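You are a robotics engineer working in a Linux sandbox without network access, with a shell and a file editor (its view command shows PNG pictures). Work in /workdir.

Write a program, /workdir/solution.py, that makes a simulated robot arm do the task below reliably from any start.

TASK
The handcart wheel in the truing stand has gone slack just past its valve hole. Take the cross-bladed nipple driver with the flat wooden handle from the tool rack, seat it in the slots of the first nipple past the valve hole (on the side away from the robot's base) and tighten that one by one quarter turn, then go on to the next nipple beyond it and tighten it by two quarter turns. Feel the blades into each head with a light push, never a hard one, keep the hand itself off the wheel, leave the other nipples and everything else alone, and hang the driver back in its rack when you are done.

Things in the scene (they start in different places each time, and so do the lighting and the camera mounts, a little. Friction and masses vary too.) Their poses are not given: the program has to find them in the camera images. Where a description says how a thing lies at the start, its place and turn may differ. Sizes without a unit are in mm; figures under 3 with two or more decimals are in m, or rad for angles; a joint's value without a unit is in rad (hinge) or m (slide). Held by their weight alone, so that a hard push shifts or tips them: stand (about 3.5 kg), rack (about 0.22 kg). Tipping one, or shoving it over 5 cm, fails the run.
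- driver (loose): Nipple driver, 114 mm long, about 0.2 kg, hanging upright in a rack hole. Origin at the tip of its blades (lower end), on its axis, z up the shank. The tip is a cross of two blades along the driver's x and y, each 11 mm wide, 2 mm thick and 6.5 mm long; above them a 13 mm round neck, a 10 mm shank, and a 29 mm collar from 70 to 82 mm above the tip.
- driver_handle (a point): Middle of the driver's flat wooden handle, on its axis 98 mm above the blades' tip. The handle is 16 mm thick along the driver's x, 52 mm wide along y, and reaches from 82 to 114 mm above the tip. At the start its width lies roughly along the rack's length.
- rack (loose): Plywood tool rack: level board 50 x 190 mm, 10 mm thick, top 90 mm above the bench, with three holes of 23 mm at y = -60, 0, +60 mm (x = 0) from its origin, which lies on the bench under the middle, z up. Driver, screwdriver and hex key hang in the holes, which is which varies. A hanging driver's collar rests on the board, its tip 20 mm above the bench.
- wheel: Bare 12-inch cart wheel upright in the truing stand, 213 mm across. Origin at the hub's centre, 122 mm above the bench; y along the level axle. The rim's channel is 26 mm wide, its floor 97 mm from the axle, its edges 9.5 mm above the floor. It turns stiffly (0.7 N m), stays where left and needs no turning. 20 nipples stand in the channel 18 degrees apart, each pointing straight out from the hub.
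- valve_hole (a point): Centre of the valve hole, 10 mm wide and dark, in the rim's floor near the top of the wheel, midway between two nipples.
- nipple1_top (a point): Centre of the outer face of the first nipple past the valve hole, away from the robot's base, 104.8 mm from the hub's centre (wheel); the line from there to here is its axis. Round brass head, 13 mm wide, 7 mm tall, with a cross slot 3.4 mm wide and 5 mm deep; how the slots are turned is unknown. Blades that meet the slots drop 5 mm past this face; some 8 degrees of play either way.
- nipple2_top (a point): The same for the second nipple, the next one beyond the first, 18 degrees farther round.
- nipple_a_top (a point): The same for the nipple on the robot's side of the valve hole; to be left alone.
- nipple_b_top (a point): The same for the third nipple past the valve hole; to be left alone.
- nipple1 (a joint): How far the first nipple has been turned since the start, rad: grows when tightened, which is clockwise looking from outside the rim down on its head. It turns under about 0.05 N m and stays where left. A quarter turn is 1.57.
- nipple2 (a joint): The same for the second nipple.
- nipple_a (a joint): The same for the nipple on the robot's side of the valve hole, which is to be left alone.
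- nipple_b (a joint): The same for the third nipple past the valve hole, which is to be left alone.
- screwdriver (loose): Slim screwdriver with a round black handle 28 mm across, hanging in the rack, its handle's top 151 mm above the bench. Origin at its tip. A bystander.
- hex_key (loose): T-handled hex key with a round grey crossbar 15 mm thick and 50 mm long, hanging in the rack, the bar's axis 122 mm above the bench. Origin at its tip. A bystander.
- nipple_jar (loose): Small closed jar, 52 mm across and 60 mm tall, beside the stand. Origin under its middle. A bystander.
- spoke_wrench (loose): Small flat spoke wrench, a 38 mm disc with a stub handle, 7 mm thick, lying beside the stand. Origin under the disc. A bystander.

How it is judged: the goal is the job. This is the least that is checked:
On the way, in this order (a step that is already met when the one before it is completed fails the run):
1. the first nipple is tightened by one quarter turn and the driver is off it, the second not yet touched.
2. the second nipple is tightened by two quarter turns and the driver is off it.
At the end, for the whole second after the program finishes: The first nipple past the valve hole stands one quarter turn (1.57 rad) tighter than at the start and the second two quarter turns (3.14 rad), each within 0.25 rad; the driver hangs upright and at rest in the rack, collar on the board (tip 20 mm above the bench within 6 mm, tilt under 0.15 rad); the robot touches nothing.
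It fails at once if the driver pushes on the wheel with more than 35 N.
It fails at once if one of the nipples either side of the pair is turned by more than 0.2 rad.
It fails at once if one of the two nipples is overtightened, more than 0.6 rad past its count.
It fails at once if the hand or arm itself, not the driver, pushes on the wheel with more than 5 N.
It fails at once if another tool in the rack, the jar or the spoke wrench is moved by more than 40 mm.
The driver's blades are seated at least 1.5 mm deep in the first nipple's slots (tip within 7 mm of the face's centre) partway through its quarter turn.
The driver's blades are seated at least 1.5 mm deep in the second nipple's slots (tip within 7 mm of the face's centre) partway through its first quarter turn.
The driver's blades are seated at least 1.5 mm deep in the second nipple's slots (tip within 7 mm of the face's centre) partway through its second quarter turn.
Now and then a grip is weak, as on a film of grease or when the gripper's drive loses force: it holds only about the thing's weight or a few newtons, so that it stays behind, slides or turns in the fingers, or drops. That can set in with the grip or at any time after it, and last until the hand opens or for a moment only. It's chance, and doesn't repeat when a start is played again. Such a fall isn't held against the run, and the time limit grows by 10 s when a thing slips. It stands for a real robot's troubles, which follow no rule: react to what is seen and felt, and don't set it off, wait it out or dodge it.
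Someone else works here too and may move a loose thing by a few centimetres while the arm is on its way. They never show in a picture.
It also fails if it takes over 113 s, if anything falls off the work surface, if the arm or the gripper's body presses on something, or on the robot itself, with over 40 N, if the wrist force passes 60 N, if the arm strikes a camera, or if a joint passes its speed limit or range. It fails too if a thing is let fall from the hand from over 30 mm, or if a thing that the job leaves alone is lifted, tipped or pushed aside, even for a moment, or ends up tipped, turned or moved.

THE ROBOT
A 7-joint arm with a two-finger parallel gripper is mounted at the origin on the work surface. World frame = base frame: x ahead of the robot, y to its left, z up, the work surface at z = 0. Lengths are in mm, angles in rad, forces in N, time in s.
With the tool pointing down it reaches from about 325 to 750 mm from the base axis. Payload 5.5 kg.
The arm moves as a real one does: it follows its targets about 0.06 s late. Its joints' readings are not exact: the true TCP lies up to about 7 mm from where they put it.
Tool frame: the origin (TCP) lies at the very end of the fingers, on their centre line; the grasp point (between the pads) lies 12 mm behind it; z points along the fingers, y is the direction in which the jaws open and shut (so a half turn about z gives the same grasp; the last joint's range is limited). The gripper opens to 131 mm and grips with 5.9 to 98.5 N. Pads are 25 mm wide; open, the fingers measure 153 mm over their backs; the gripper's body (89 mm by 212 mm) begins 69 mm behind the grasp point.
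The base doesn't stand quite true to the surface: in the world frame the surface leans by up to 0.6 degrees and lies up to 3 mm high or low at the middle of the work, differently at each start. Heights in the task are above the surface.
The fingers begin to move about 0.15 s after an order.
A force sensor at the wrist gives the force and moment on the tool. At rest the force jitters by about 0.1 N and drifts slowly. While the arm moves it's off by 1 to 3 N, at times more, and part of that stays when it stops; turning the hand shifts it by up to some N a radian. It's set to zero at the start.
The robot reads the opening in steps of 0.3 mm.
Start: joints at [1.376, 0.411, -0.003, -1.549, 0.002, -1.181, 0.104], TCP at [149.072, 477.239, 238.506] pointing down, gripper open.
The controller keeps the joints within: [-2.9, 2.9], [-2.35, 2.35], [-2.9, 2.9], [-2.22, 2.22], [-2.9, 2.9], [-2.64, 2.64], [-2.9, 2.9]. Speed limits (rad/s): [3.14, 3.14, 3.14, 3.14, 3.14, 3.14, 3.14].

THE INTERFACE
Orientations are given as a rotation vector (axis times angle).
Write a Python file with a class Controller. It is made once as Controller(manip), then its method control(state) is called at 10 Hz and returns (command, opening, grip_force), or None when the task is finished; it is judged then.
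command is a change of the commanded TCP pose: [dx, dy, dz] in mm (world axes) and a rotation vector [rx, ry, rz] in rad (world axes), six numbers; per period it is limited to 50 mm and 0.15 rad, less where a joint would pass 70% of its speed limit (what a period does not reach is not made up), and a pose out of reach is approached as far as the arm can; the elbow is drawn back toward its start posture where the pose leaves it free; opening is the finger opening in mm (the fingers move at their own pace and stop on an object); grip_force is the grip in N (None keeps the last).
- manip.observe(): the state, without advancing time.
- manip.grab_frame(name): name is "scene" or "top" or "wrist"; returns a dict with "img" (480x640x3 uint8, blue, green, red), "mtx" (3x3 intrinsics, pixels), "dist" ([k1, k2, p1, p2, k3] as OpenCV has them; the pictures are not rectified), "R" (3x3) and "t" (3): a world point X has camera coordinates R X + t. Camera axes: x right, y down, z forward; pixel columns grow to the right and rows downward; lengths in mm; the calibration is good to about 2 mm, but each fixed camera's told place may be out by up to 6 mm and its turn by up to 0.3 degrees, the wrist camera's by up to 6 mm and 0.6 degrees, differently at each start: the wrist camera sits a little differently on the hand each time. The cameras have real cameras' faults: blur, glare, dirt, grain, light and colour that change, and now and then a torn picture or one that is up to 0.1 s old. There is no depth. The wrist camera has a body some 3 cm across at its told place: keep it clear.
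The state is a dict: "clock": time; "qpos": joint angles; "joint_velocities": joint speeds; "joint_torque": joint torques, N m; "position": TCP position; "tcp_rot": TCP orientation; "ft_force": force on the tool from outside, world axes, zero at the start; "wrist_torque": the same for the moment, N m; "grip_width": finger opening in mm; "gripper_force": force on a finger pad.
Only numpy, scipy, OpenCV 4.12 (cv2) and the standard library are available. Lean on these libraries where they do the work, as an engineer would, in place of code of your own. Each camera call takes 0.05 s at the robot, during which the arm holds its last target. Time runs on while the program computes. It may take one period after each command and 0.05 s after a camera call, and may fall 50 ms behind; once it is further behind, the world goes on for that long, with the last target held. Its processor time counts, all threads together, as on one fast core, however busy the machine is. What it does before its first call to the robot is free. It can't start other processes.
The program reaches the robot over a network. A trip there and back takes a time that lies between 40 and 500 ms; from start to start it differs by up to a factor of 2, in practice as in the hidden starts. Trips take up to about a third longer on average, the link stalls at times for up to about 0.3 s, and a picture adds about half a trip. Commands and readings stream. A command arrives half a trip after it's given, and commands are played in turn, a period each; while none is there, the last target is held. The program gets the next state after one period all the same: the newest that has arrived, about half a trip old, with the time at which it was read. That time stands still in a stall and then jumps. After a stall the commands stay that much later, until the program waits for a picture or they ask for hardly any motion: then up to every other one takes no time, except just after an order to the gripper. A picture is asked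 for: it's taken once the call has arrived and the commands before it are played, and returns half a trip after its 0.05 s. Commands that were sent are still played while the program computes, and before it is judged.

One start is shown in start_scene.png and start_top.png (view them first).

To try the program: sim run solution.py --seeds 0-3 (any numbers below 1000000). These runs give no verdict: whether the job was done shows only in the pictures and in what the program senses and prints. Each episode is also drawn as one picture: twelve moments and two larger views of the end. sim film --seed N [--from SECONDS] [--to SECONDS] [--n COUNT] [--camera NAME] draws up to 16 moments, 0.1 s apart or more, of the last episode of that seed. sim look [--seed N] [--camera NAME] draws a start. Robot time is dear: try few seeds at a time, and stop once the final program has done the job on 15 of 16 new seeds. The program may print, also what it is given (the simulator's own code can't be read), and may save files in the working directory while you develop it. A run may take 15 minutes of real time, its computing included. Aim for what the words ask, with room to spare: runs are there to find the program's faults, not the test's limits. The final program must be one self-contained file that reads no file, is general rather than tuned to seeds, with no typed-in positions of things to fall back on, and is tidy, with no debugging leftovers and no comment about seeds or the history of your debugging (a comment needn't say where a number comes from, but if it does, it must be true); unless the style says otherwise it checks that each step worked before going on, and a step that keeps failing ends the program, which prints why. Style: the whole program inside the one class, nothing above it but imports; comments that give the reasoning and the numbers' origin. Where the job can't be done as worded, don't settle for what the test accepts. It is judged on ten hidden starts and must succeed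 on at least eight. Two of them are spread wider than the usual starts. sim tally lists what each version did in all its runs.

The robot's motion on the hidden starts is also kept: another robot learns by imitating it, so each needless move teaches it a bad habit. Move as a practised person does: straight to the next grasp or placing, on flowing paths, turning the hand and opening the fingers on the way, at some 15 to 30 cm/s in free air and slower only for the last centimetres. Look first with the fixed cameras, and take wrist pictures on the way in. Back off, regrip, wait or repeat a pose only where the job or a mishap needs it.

View /workdir/start_scene.png

View /workdir/start_top.png

```bash
cd /workdir; ls -la; sim --help; sim run --help; sim look --help; sim film --help; nproc; python3 -c "import scipy, numpy, cv2; print(scipy.__version__, numpy.__version__, cv2.__version__)"; pip list 2>/dev/null
```

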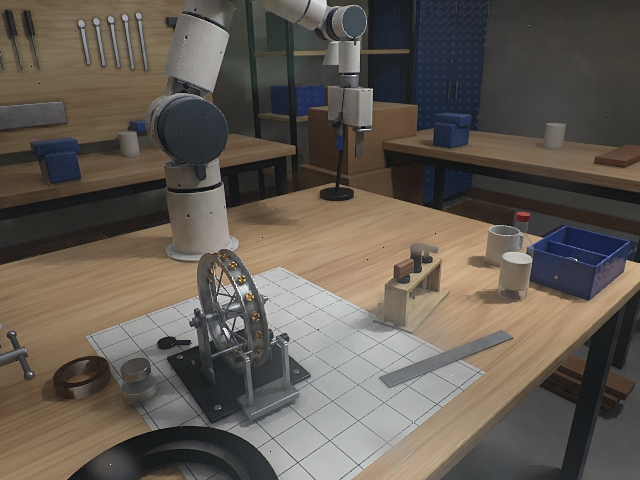

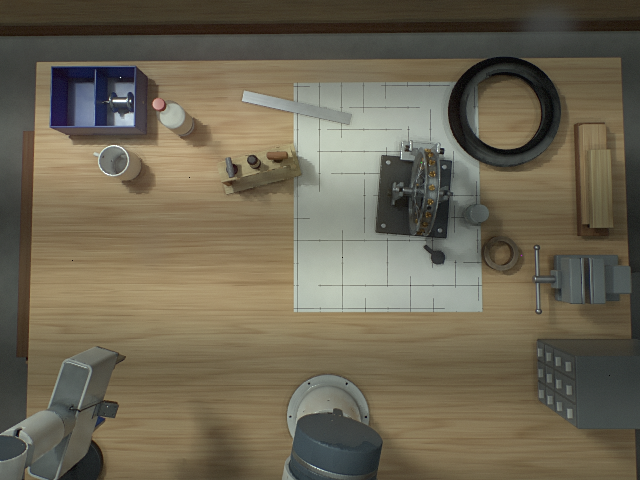

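```text
total 844
drwxr-xr-x  3 agent agent   4096 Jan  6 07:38 .
drwxr-xr-x 23 root  root    4096 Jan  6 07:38 ..
drwxr-xr-x  2 agent agent   4096 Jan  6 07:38 pics
-rw-r--r--  1 agent agent 440683 Jan  1  1970 start_scene.png
-rw-r--r--  1 agent agent 407555 Jan  1  1970 start_top.png
usage: sim [-h] {run,look,film,tally} ...

positional arguments:
  {run,look,film,tally}

options:
  -h, --help            show this help message and exit
usage: sim run [-h] [--seeds SEEDS] [--film] program

positional arguments:
  program

options:
  -h, --help     show this help message and exit
  --seeds SEEDS
  --film
usage: sim look [-h] [--seed SEED] [--camera CAMERA]

options:
  -h, --help       show this help message and exit
  --seed SEED
  --camera CAMERA
usage: sim film [-h] [--seed SEED] [--from START] [--to STOP] [--n N]
                [--camera CAMERA]

options:
  -h, --help       show this help message and exit
  --seed SEED
  --from START
  --to STOP
  --n N
  --camera CAMERA
4
1.16.1 2.3.5 4.12.0
```

```bash
cd /workdir; mkdir -p d; cat > probe.py <<'E'
import numpy as np, cv2, pickle, time, os
class Controller:
    def __init__(s, m):
        s.m=m; s.k=0
    def control(s, st):
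        out={'st':st}
        for n in ('scene','top','wrist'):
            out[n]=s.m.grab_frame(n); print(n, s.m.observe()['clock'])
        i=len([f for f in os.listdir('/workdir/d') if f.startswith('p')])
        pickle.dump(out,open('/workdir/d/p%d_%d.pkl'%(i,os.getpid()),'wb'))
        print(st)
        for n in ('scene','top','wrist'):
            f=out[n]; print(n,f['mtx'],f['dist'],f['R'],-f['R'].T@f['t'], f.keys())
        return None
E
time sim run probe.py --seeds 0; ls d pics
```

```text
seed 0: ran (2.11 s)
  peaks (forces smoothed over 0.04 s; joint_speed as a share of its limit): {'wrist_N': 0.13, 'joint_speed': 0.0}
  printed:
    scene 0.1917
    top 0.475
    wrist 0.7167
    {'clock': 0.0, 'qpos': array([ 1.37563586,  0.41148078, -0.00213277, -1.54924176,  0.00272908,
           -1.1810955 ,  0.10390688]), 'joint_velocities': array([-0.00040269, -0.00064969, -0.00051204,  0.00075149,  0.00011019,
            0.00117828,  0.00023969]), 'joint_torque': array([-1.96234579e-01, -8.37448378e+01, -4.92303169e+00,  2.99586230e+01,
           -1.87899682e+00, -1.28834490e-02,  3.32333855e-02]), 'position': array([148.01785674, 477.53748222, 238.24895068]), 'tcp_rot': array([-2.52950943e+00, -1.86128138e+00,  2.02740736e-03]), 'ft_force': array([0., 0., 0.]), 'wrist_torque': array([-0.00373422, -0.00241543, -0.00561686]), 'gripper_force': 0.0, 'grip_width': 131.04}
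    scene [[463.70666667   0.         321.42      ]
     [  0.         463.87333333 239.59333333]
     [  0.           0.           1.        ]] [ 8.700e-03 -5.664e-02 -3.500e-04  8.000e-05  3.764e-02] [[ 0.64607005  0.76324453  0.00716079]
     [ 0.30589825 -0.25031824 -0.91856793]
     [-0.69929947  0.5956497  -0.39519829]] [1224.8650062  -572.80414485  548.87349077] dict_keys(['img', 'mtx', 'dist', 'R', 't'])
    top [[489.59   0.   316.41]
     [  0.   489.59 217.19]
     [  0.     0.     1.  ]] [0. 0. 0. 0. 0.] [[-0.00735011 -0.99996702 -0.00345596]
     [-0.99652492  0.00761147 -0.08294667]
     [ 0.08297024  0.00283428 -0.996548  ]] [ 431.02991977   14.92938634 1288.60830754] dict_keys(['img', 'mtx', 'dist', 'R', 't'])
    wrist [[436.37333333   0.         319.5       ]
     [  0.         437.66666667 239.5       ]
     [  0.           0.           1.        ]] [-0.07777  0.055    0.       0.       0.     ] [[ 0.95435707 -0.29866538 -0.00125453]
     [-0.29111295 -0.93114639  0.21958973]
     [-0.066752   -0.2092018  -0.9755915 ]] [152.11798701 543.6749463  419.46397812] dict_keys(['img', 'mtx', 'dist', 'R', 't'])
1 run
d:
p0_863.pkl

pics:

real	0m3.888s
user	0m0.021s
sys	0m0.004s
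```

```bash
cd /workdir; sim run probe.py --seeds 1-11 | grep -E "seed|scene [0-9]|top [0-9]|wrist [0-9]"; ls d pics; cat > mont.py <<'E'
import pickle,glob,cv2,numpy as np
fs=sorted(glob.glob('d/p*.pkl'))
print(fs)
for n in ('top','scene'):
    ims=[pickle.load(open(f,'rb'))[n]['img'] for f in fs]
    cv2.imwrite('m_%s.png'%n,np.vstack([np.hstack(ims[i:i+3]) for i in range(0,12,3)]))
cv2.imwrite('m_w.png',pickle.load(open(fs[0],'rb'))['wrist']['img'])
E
python3 mont.py
```

```text
seed 1: ran (2.39 s)
    scene 0.25
    top 0.5917
    wrist 0.9917
seed 2: ran (2.02 s)
    scene 0.175
    top 0.4
    wrist 0.6583
seed 3: ran (2.41 s)
    scene 0.2583
    top 0.6417
    wrist 1.0083
seed 4: ran (2.24 s)
    scene 0.225
    top 0.5333
    wrist 0.8583
seed 5: ran (2.4 s)
    scene 0.425
    top 0.7083
    wrist 1.0167
seed 6: ran (2.48 s)
    scene 0.2833
    top 0.6583
    wrist 0.95
seed 7: ran (2.23 s)
    scene 0.2167
    top 0.5333
    wrist 0.8417
seed 8: ran (2.53 s)
    scene 0.3
    top 0.725
    wrist 1.1083
seed 9: ran (2.35 s)
    scene 0.2417
    top 0.5833
    wrist 0.9583
seed 10: ran (2.07 s)
    scene 0.1917
    top 0.45
    wrist 0.7083
seed 11: ran (2.13 s)
    scene 0.1917
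    top 0.475
    wrist 0.75
d:
p0_863.pkl
p10_2563.pkl
p11_2557.pkl
p1_1046.pkl
p2_1042.pkl
p3_1045.pkl
p4_1047.pkl
p5_1776.pkl
p6_1779.pkl
p7_1773.pkl
p8_1782.pkl
p9_2560.pkl

pics:
['d/p0_863.pkl', 'd/p10_2563.pkl', 'd/p11_2557.pkl', 'd/p1_1046.pkl', 'd/p2_1042.pkl', 'd/p3_1045.pkl', 'd/p4_1047.pkl', 'd/p5_1776.pkl', 'd/p6_1779.pkl', 'd/p7_1773.pkl', 'd/p8_1782.pkl', 'd/p9_2560.pkl']
```

View /workdir/m_top.png

View /workdir/m_scene.png

View /workdir/m_w.png

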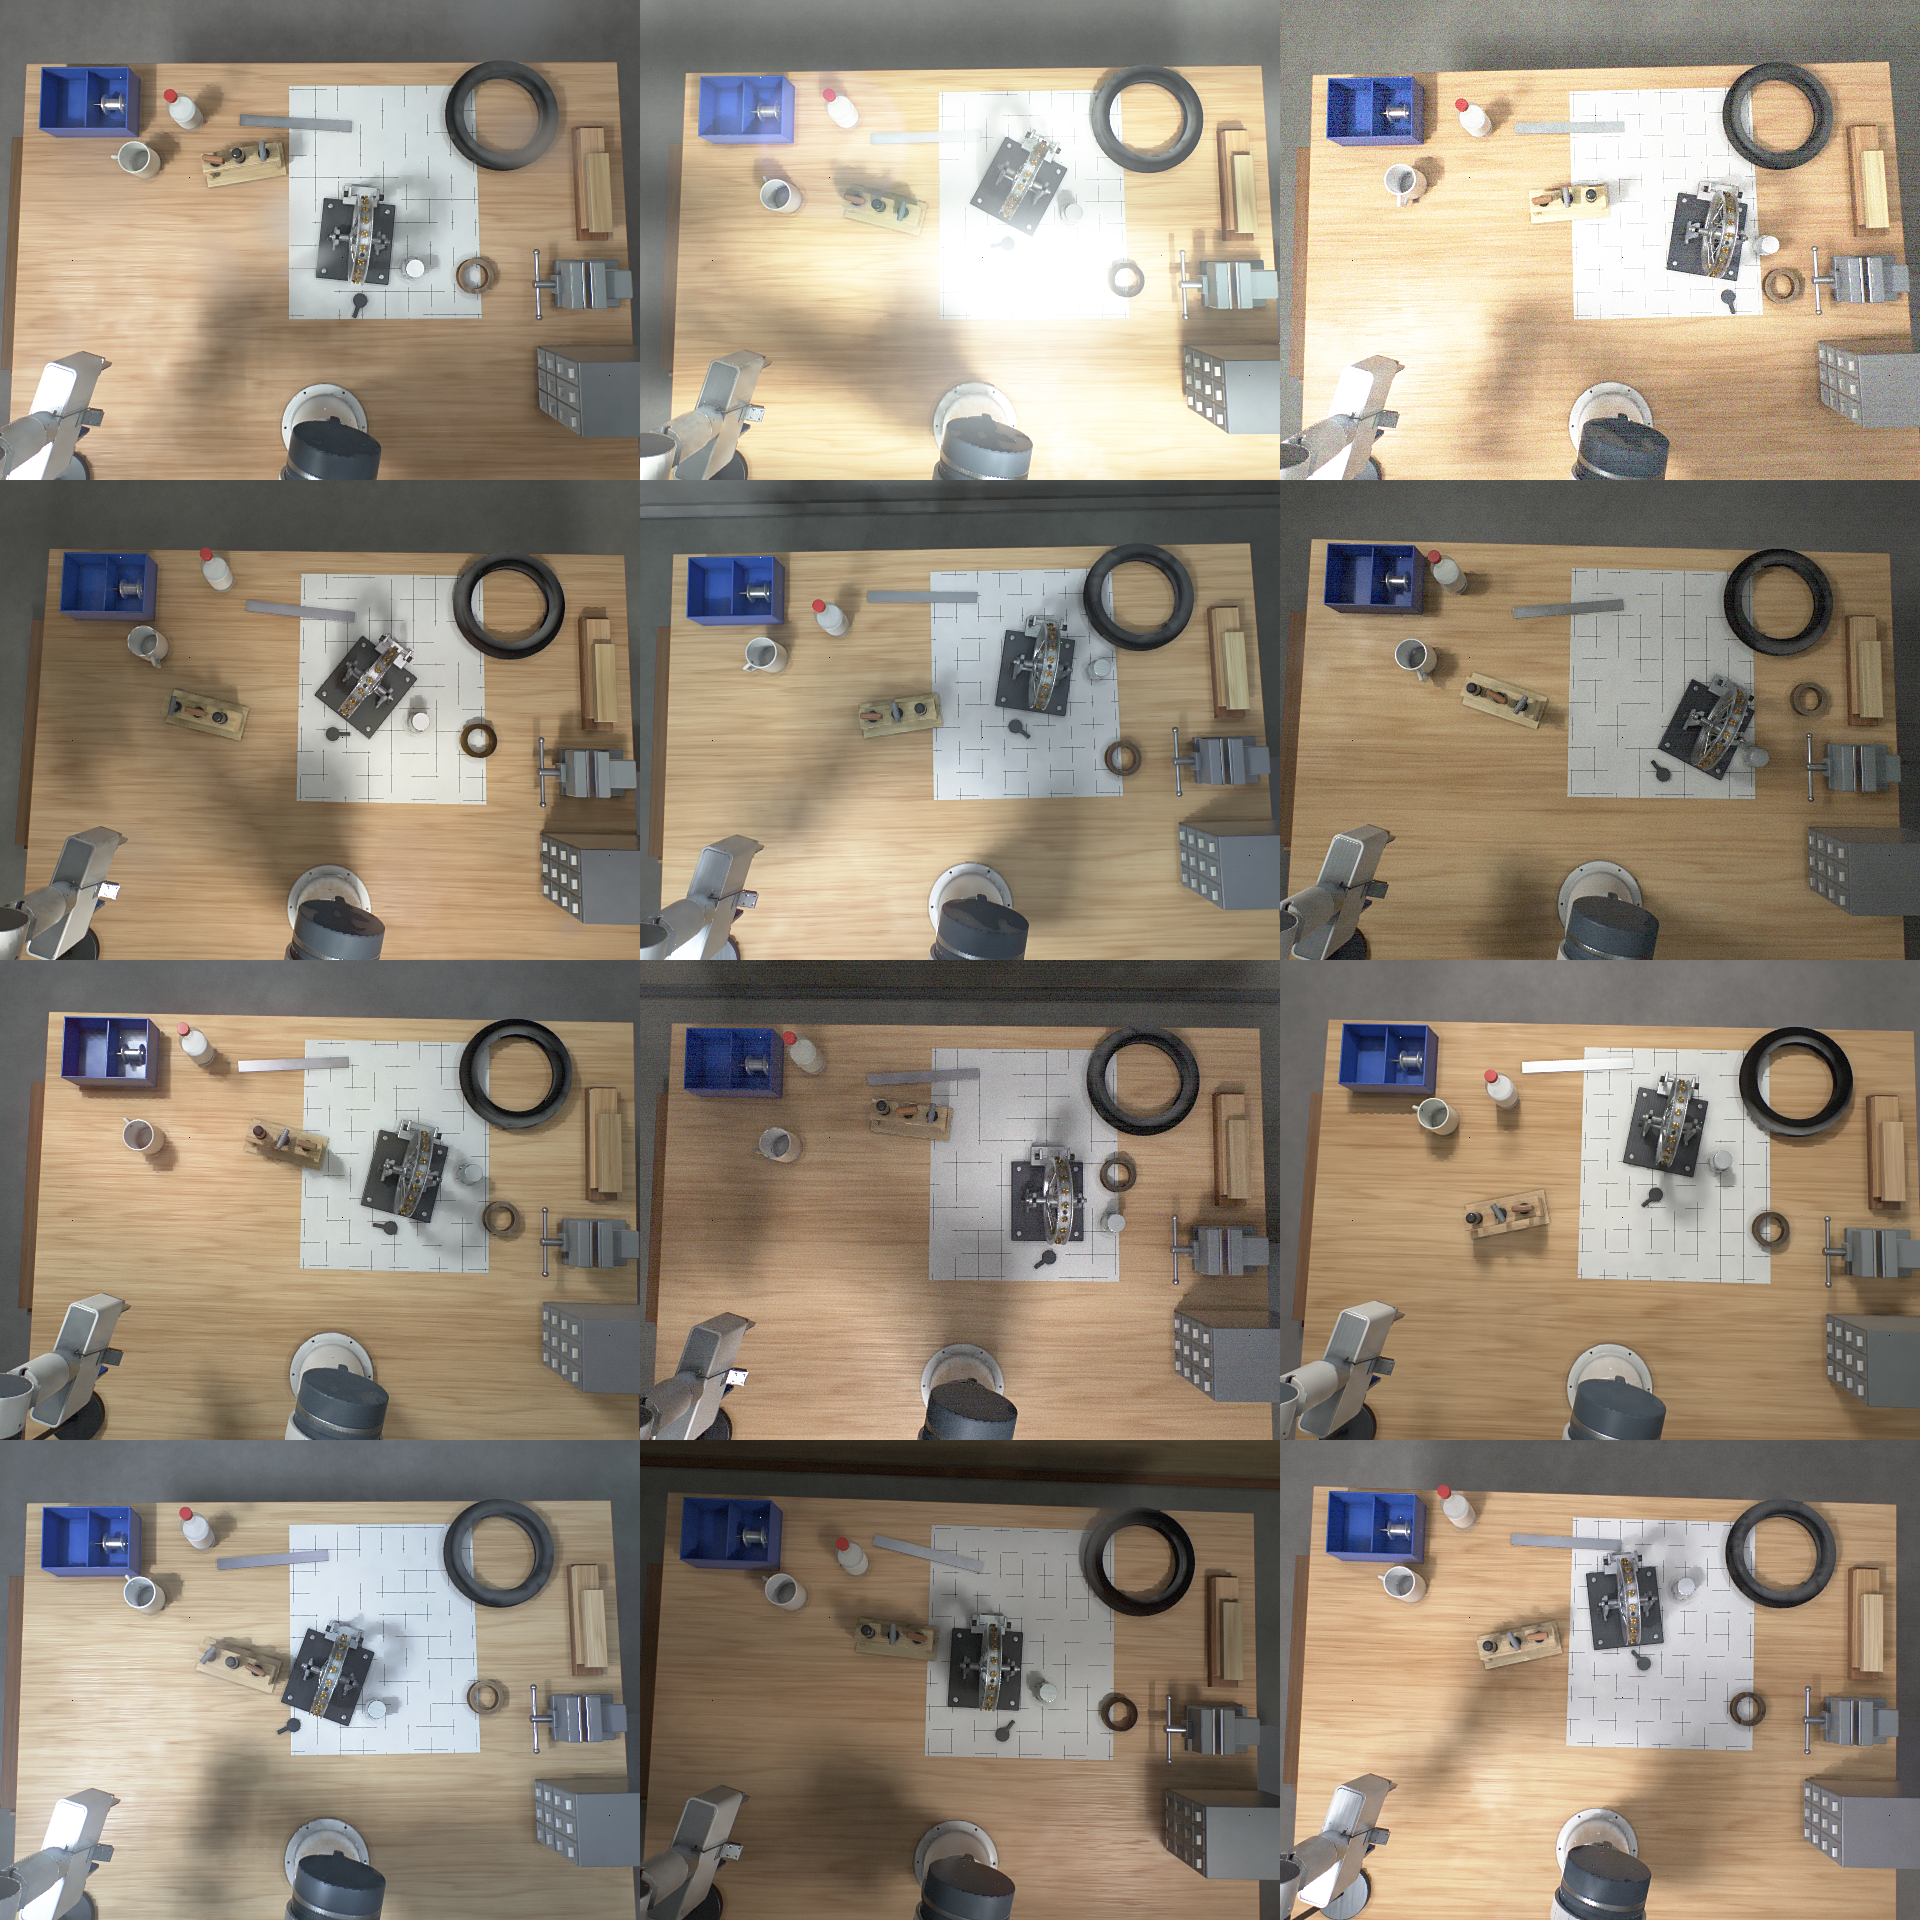

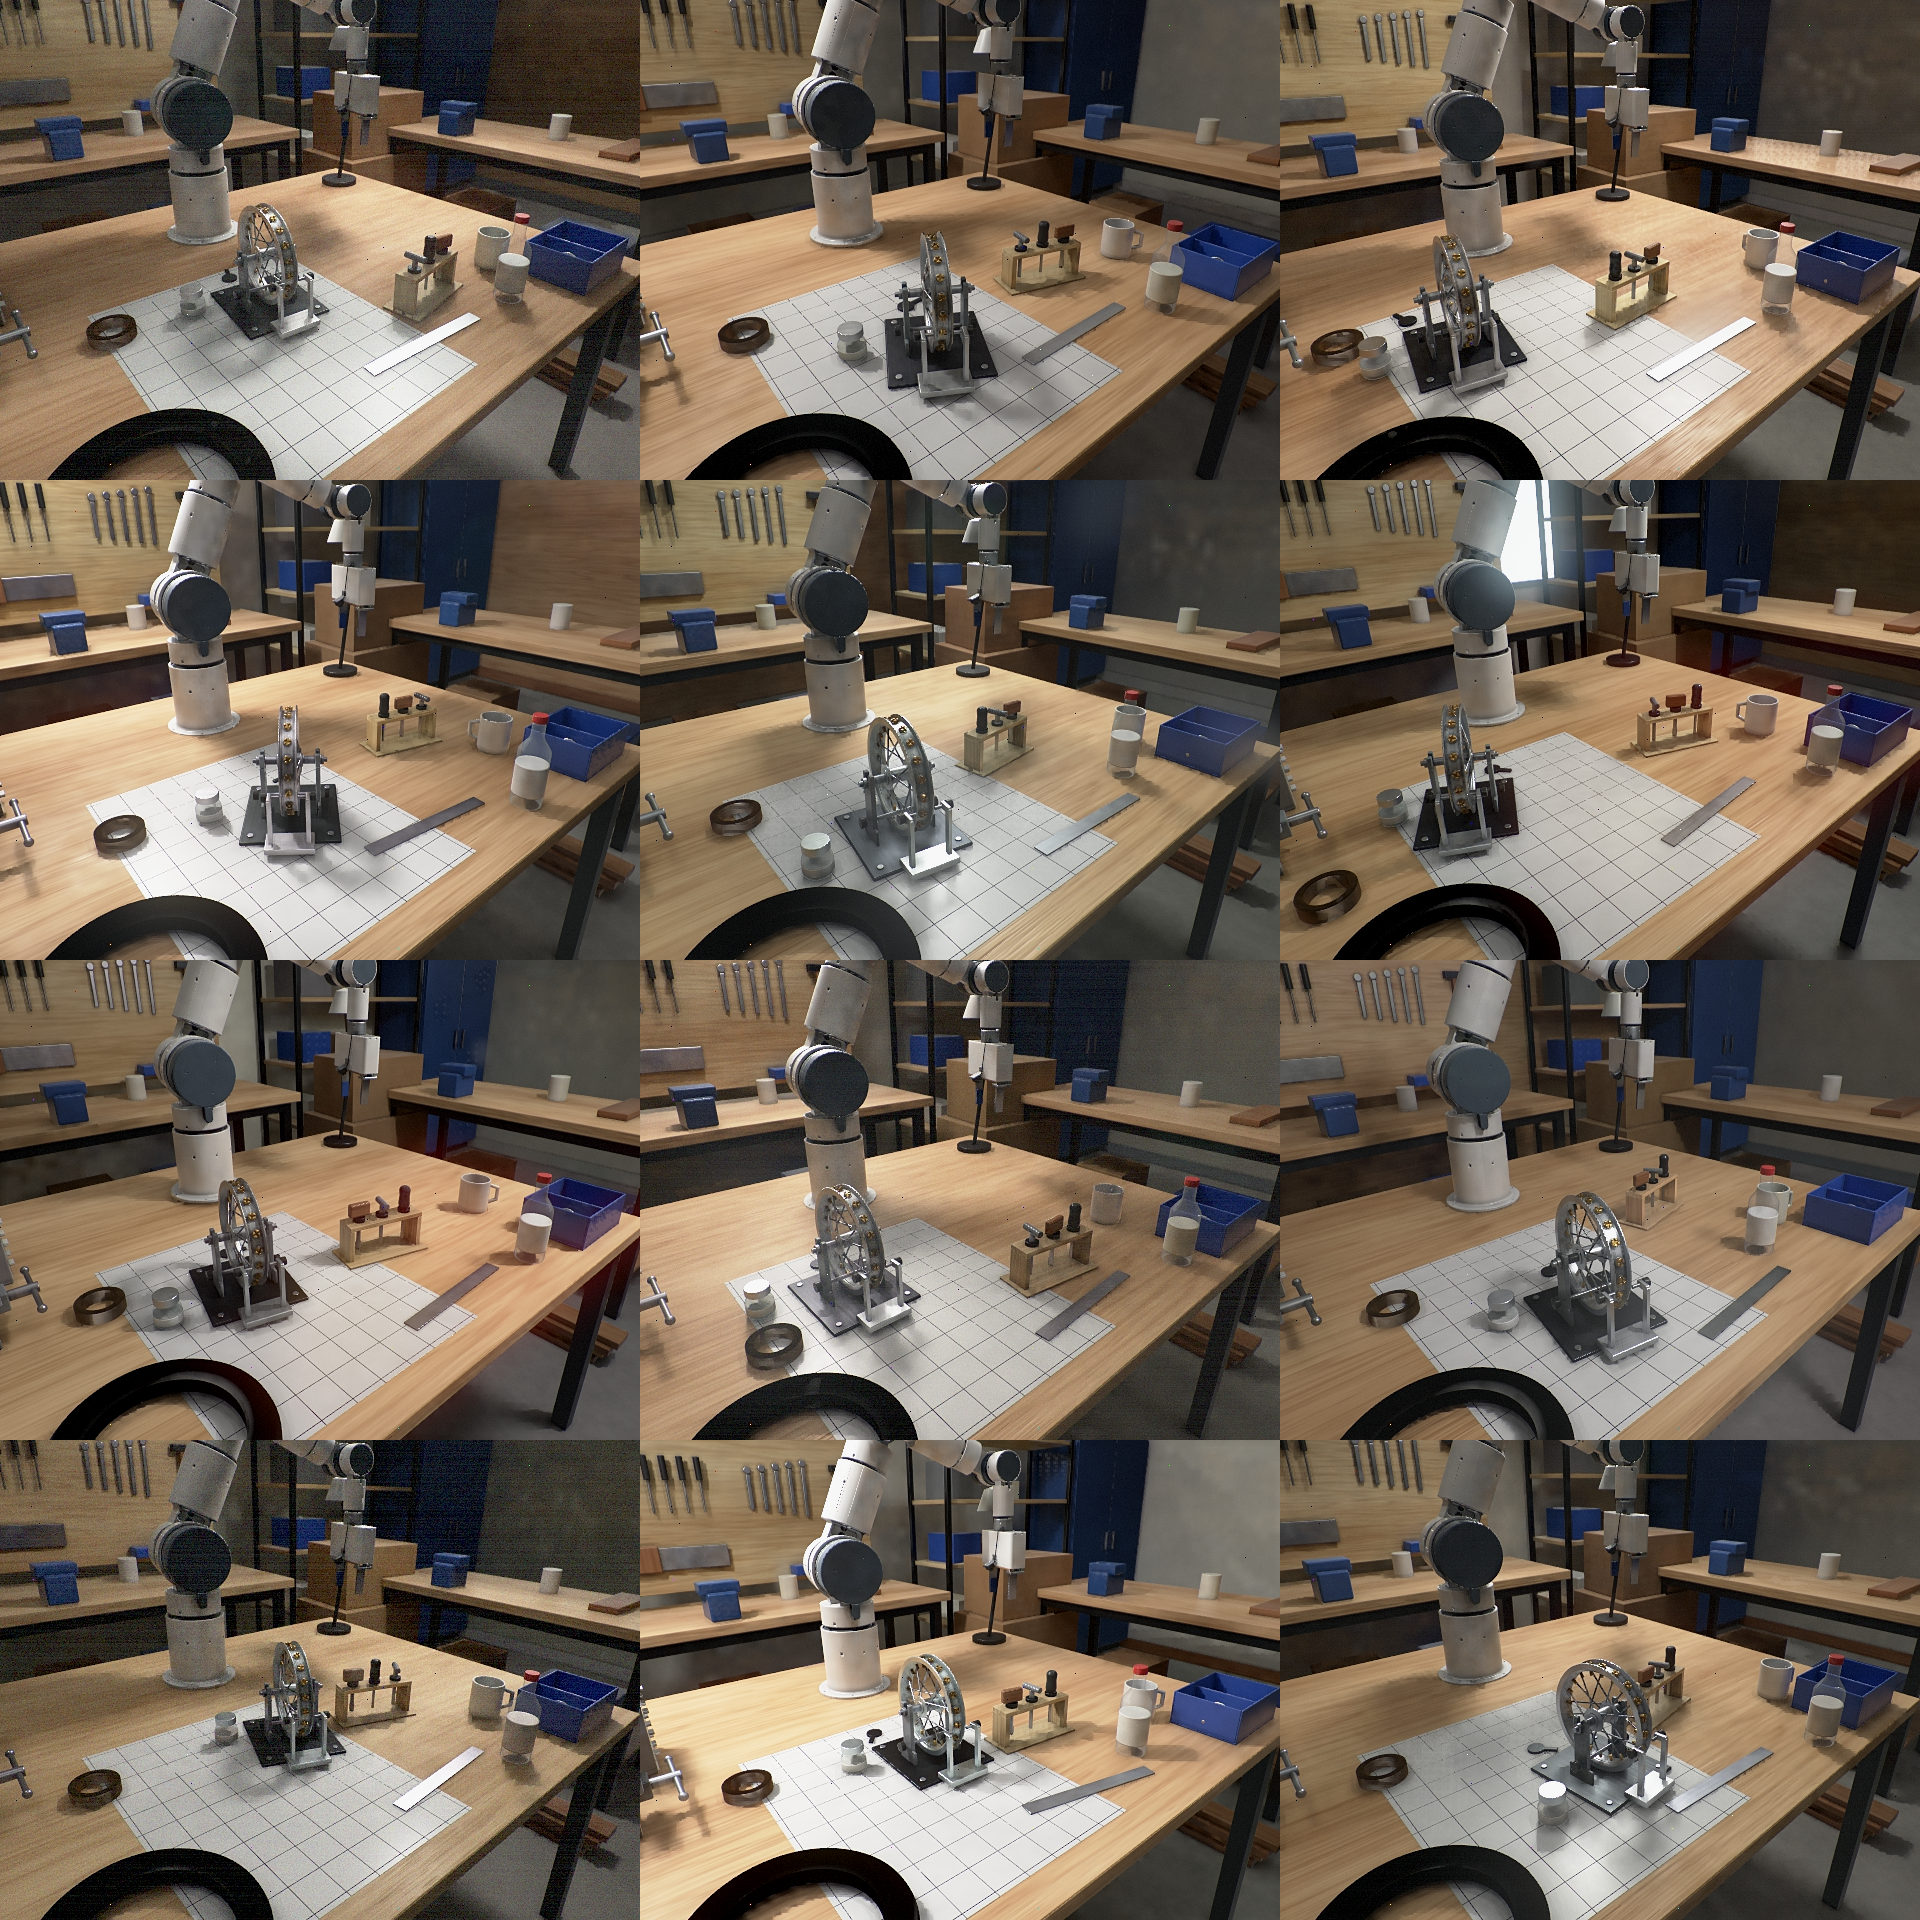

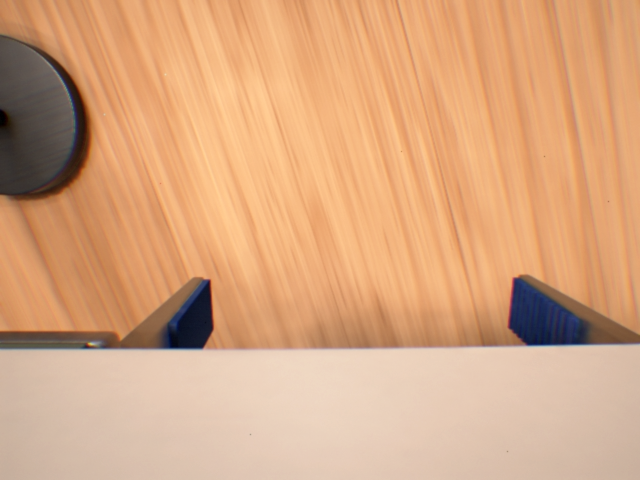

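```bash
cd /workdir; cat > a.py <<'E'
import pickle,glob,cv2,numpy as np
from scipy.spatial.transform import Rotation as Ro
np.set_printoptions(precision=3,suppress=True,linewidth=150)
fs=sorted(glob.glob('d/p*.pkl'))
for f in fs:
    d=pickle.load(open(f,'rb')); st=d['st']; R=Ro.from_rotvec(st['tcp_rot']).as_matrix(); w=d['wrist']
    c=-w['R'].T@w['t']
    print(R.T@(c-st['position']), Ro.from_matrix(R.T@w['R'].T).as_euler('xyz',degrees=True), st['position'], st['qpos'], -d['top']['R'].T@d['top']['t'])
print(R, R.T@w['R'].T)
ims=[pickle.load(open(f,'rb'))['top']['img'] for f in fs]
c=[(360,235),(380,180),(435,235),(370,205),(400,185),(440,245),(410,210),(415,235),(390,165),(330,230),(350,220),(345,160)]
r=[(243,162),(245,208),(288,202),(207,233),(260,235),(225,220),(287,183),(270,157),(225,255),(240,225),(255,198),(238,203)]
o=[cv2.resize(i[y-60:y+60,x-60:x+60],None,fx=4,fy=4,interpolation=cv2.INTER_CUBIC) for i,(x,y) in zip(ims,c)]
cv2.imwrite('z1.png',np.vstack([np.hstack(o[i:i+4]) for i in range(0,12,4)]))
o=[cv2.resize(i[y-40:y+40,x-60:x+60],None,fx=4,fy=4,interpolation=cv2.INTER_CUBIC) for i,(x,y) in zip(ims,r)]
cv2.imwrite('z2.png',np.vstack([np.hstack(o[i:i+4]) for i in range(0,12,4)]))
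E
python3 a.py
```

View /workdir/z1.png

View /workdir/z2.png

```text
[  64.291  -16.058 -181.214] [-12.662   0.022  90.071] [148.018 477.537 238.249] [ 1.376  0.411 -0.002 -1.549  0.003 -1.181  0.104] [ 431.03    14.929 1288.608]
[  64.294  -16.016 -181.306] [-12.651   0.026  90.075] [147.145 473.313 232.735] [ 1.376  0.418 -0.002 -1.556  0.003 -1.181  0.104] [ 415.15    28.848 1314.528]
[  64.232  -16.055 -181.155] [-12.672   0.023  90.072] [147.297 474.194 236.126] [ 1.376  0.411 -0.002 -1.556  0.003 -1.181  0.104] [ 432.486   36.663 1311.575]
[  64.286  -16.002 -181.31 ] [-12.651   0.026  90.076] [147.058 473.352 232.735] [ 1.376  0.418 -0.002 -1.556  0.003 -1.181  0.104] [ 422.663   22.341 1312.354]
[  64.245  -16.062 -181.158] [-12.67    0.023  90.071] [147.285 474.196 236.118] [ 1.376  0.411 -0.002 -1.556  0.003 -1.181  0.104] [ 423.248   33.073 1308.395]
[  64.242  -16.042 -181.156] [-12.671   0.023  90.073] [147.369 474.198 236.131] [ 1.376  0.411 -0.002 -1.556  0.003 -1.181  0.104] [ 421.367   39.712 1313.906]
[  64.293  -15.982 -181.323] [-12.65    0.027  90.076] [147.193 473.315 232.719] [ 1.376  0.418 -0.002 -1.556  0.003 -1.181  0.104] [ 424.741   29.056 1310.046]
[  64.267  -16.029 -181.18 ] [-12.667   0.024  90.074] [147.768 476.783 234.931] [ 1.376  0.418 -0.002 -1.549  0.003 -1.181  0.104] [ 460.331   15.385 1302.614]
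[  64.297  -16.    -181.318] [-12.649   0.026  90.076] [147.146 473.333 232.698] [ 1.376  0.418 -0.002 -1.556  0.003 -1.181  0.104] [ 405.46    13.018 1291.252]
[  64.295  -15.999 -181.307] [-12.651   0.026  90.076] [147.099 473.35  232.7  ] [ 1.376  0.418 -0.002 -1.556  0.003 -1.181  0.104] [ 424.422   32.455 1296.665]
[  64.292  -16.06  -181.206] [-12.663   0.022  90.071] [147.998 477.542 238.25 ] [ 1.376  0.411 -0.002 -1.549  0.003 -1.181  0.104] [ 448.267   41.895 1304.061]
[  64.24   -16.05  -181.163] [-12.67    0.023  90.072] [147.295 474.206 236.121] [ 1.376  0.411 -0.002 -1.556  0.003 -1.181  0.104] [ 459.136   19.828 1318.112]
[[ 0.297  0.955 -0.003]
 [ 0.955 -0.297 -0.006]
 [-0.007 -0.001 -1.   ]] [[-0.001 -0.976 -0.219]
 [ 1.    -0.001  0.   ]
 [-0.    -0.219  0.976]]
```

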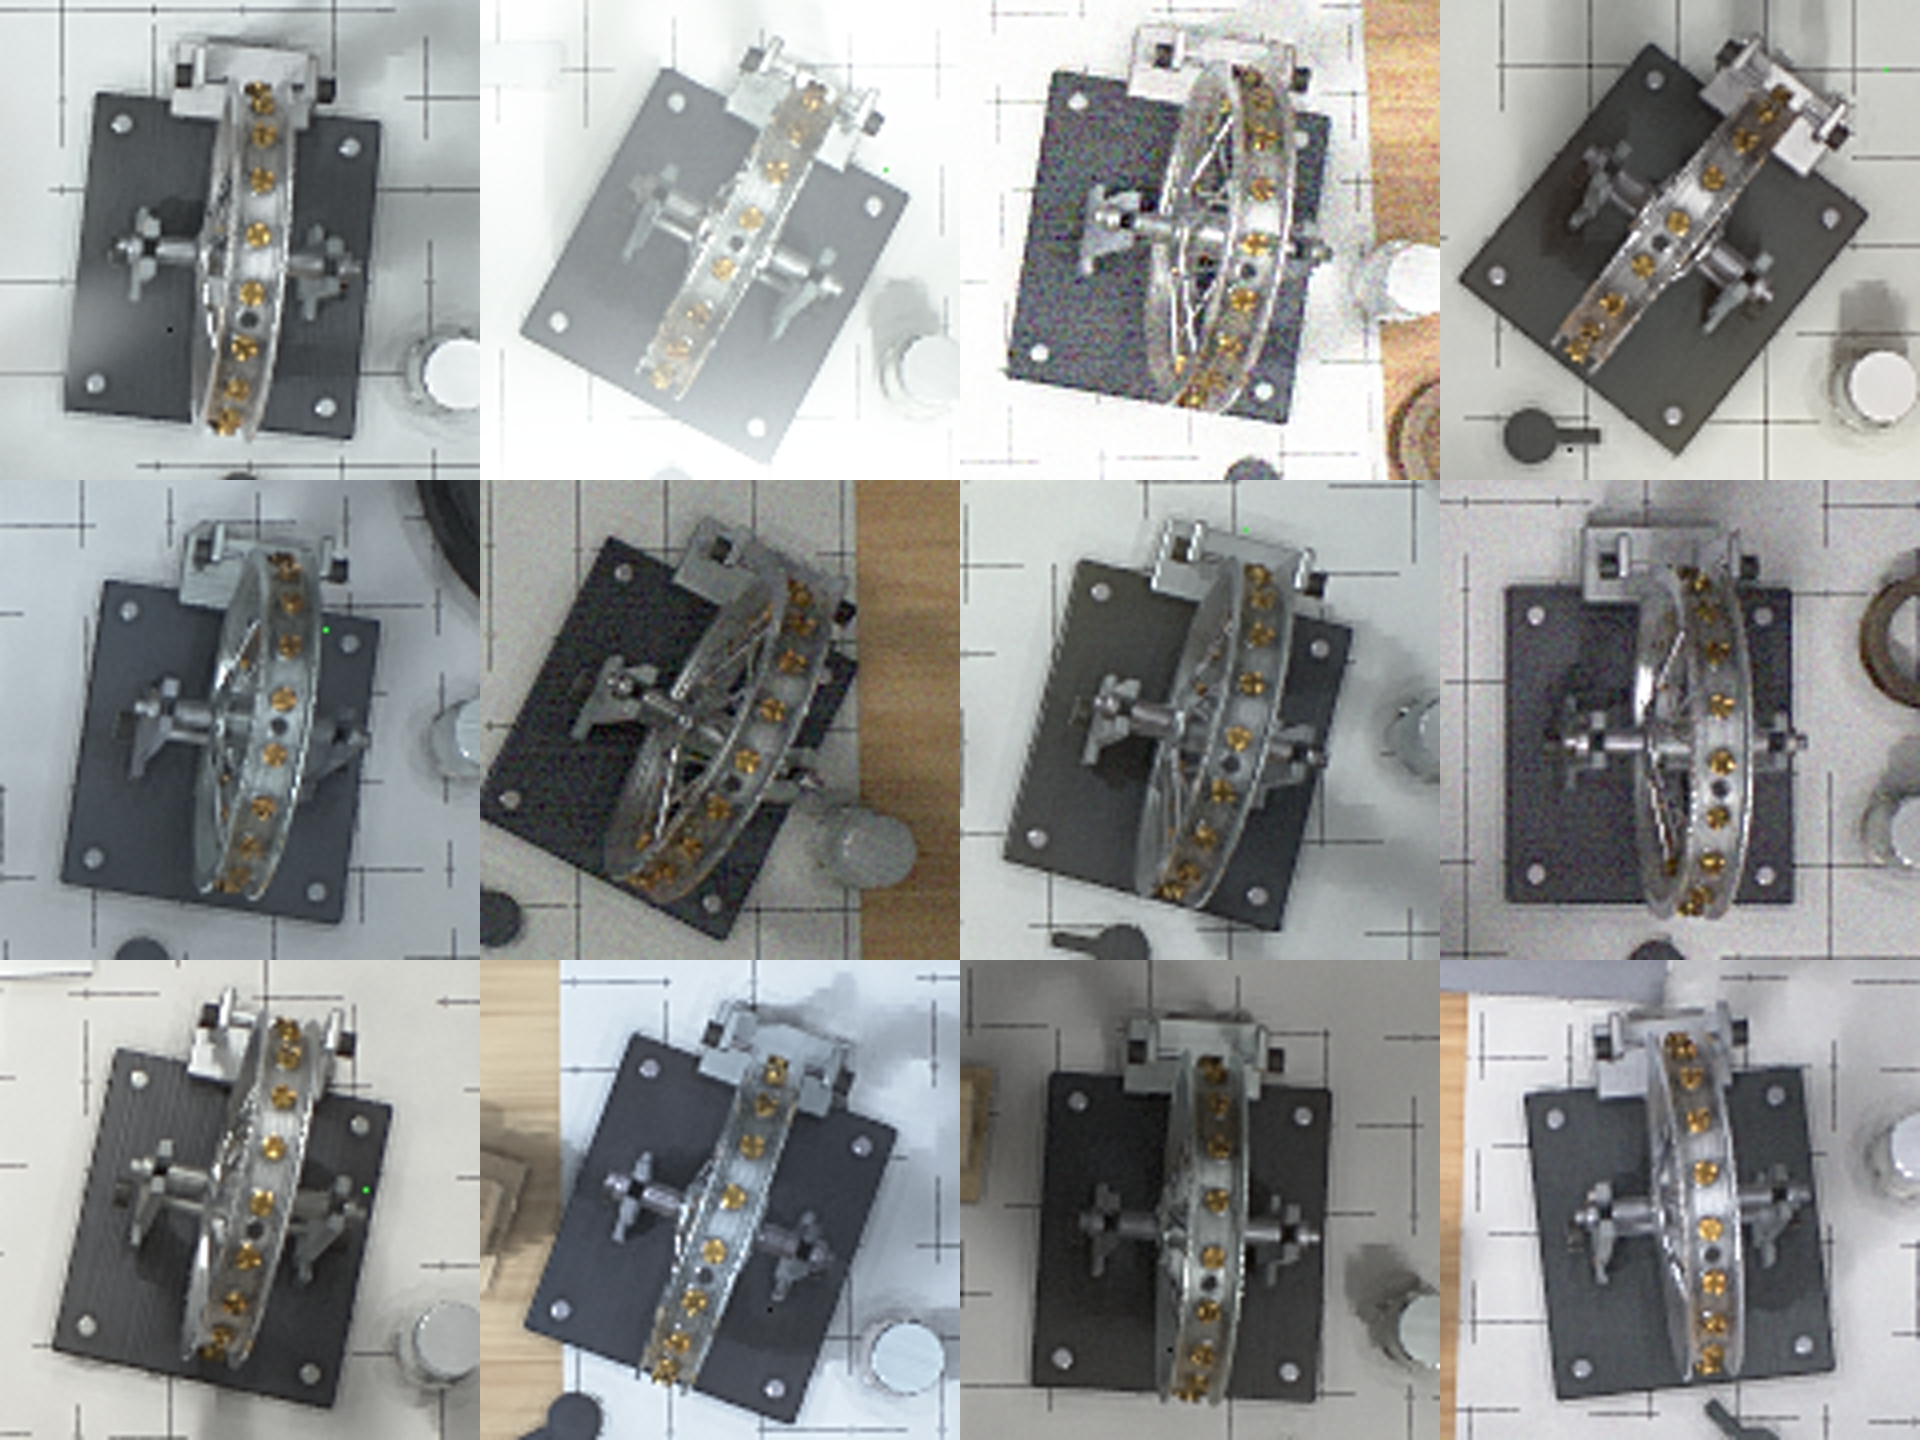

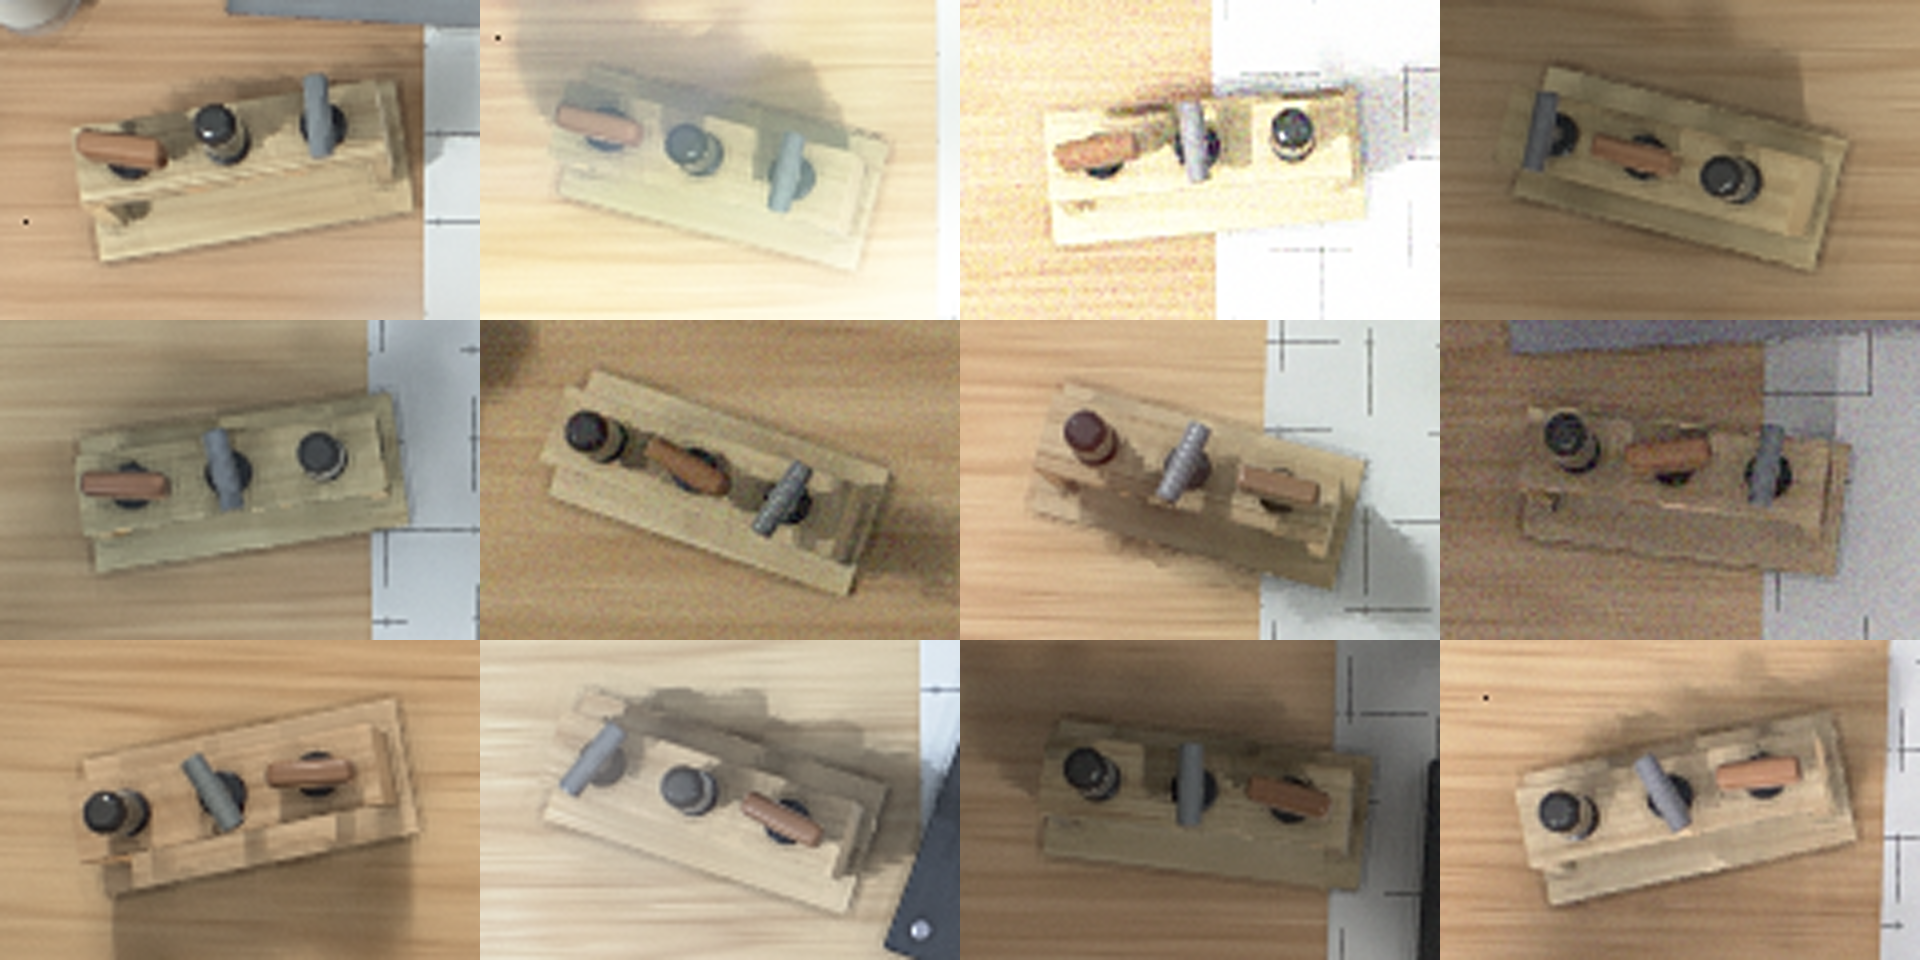

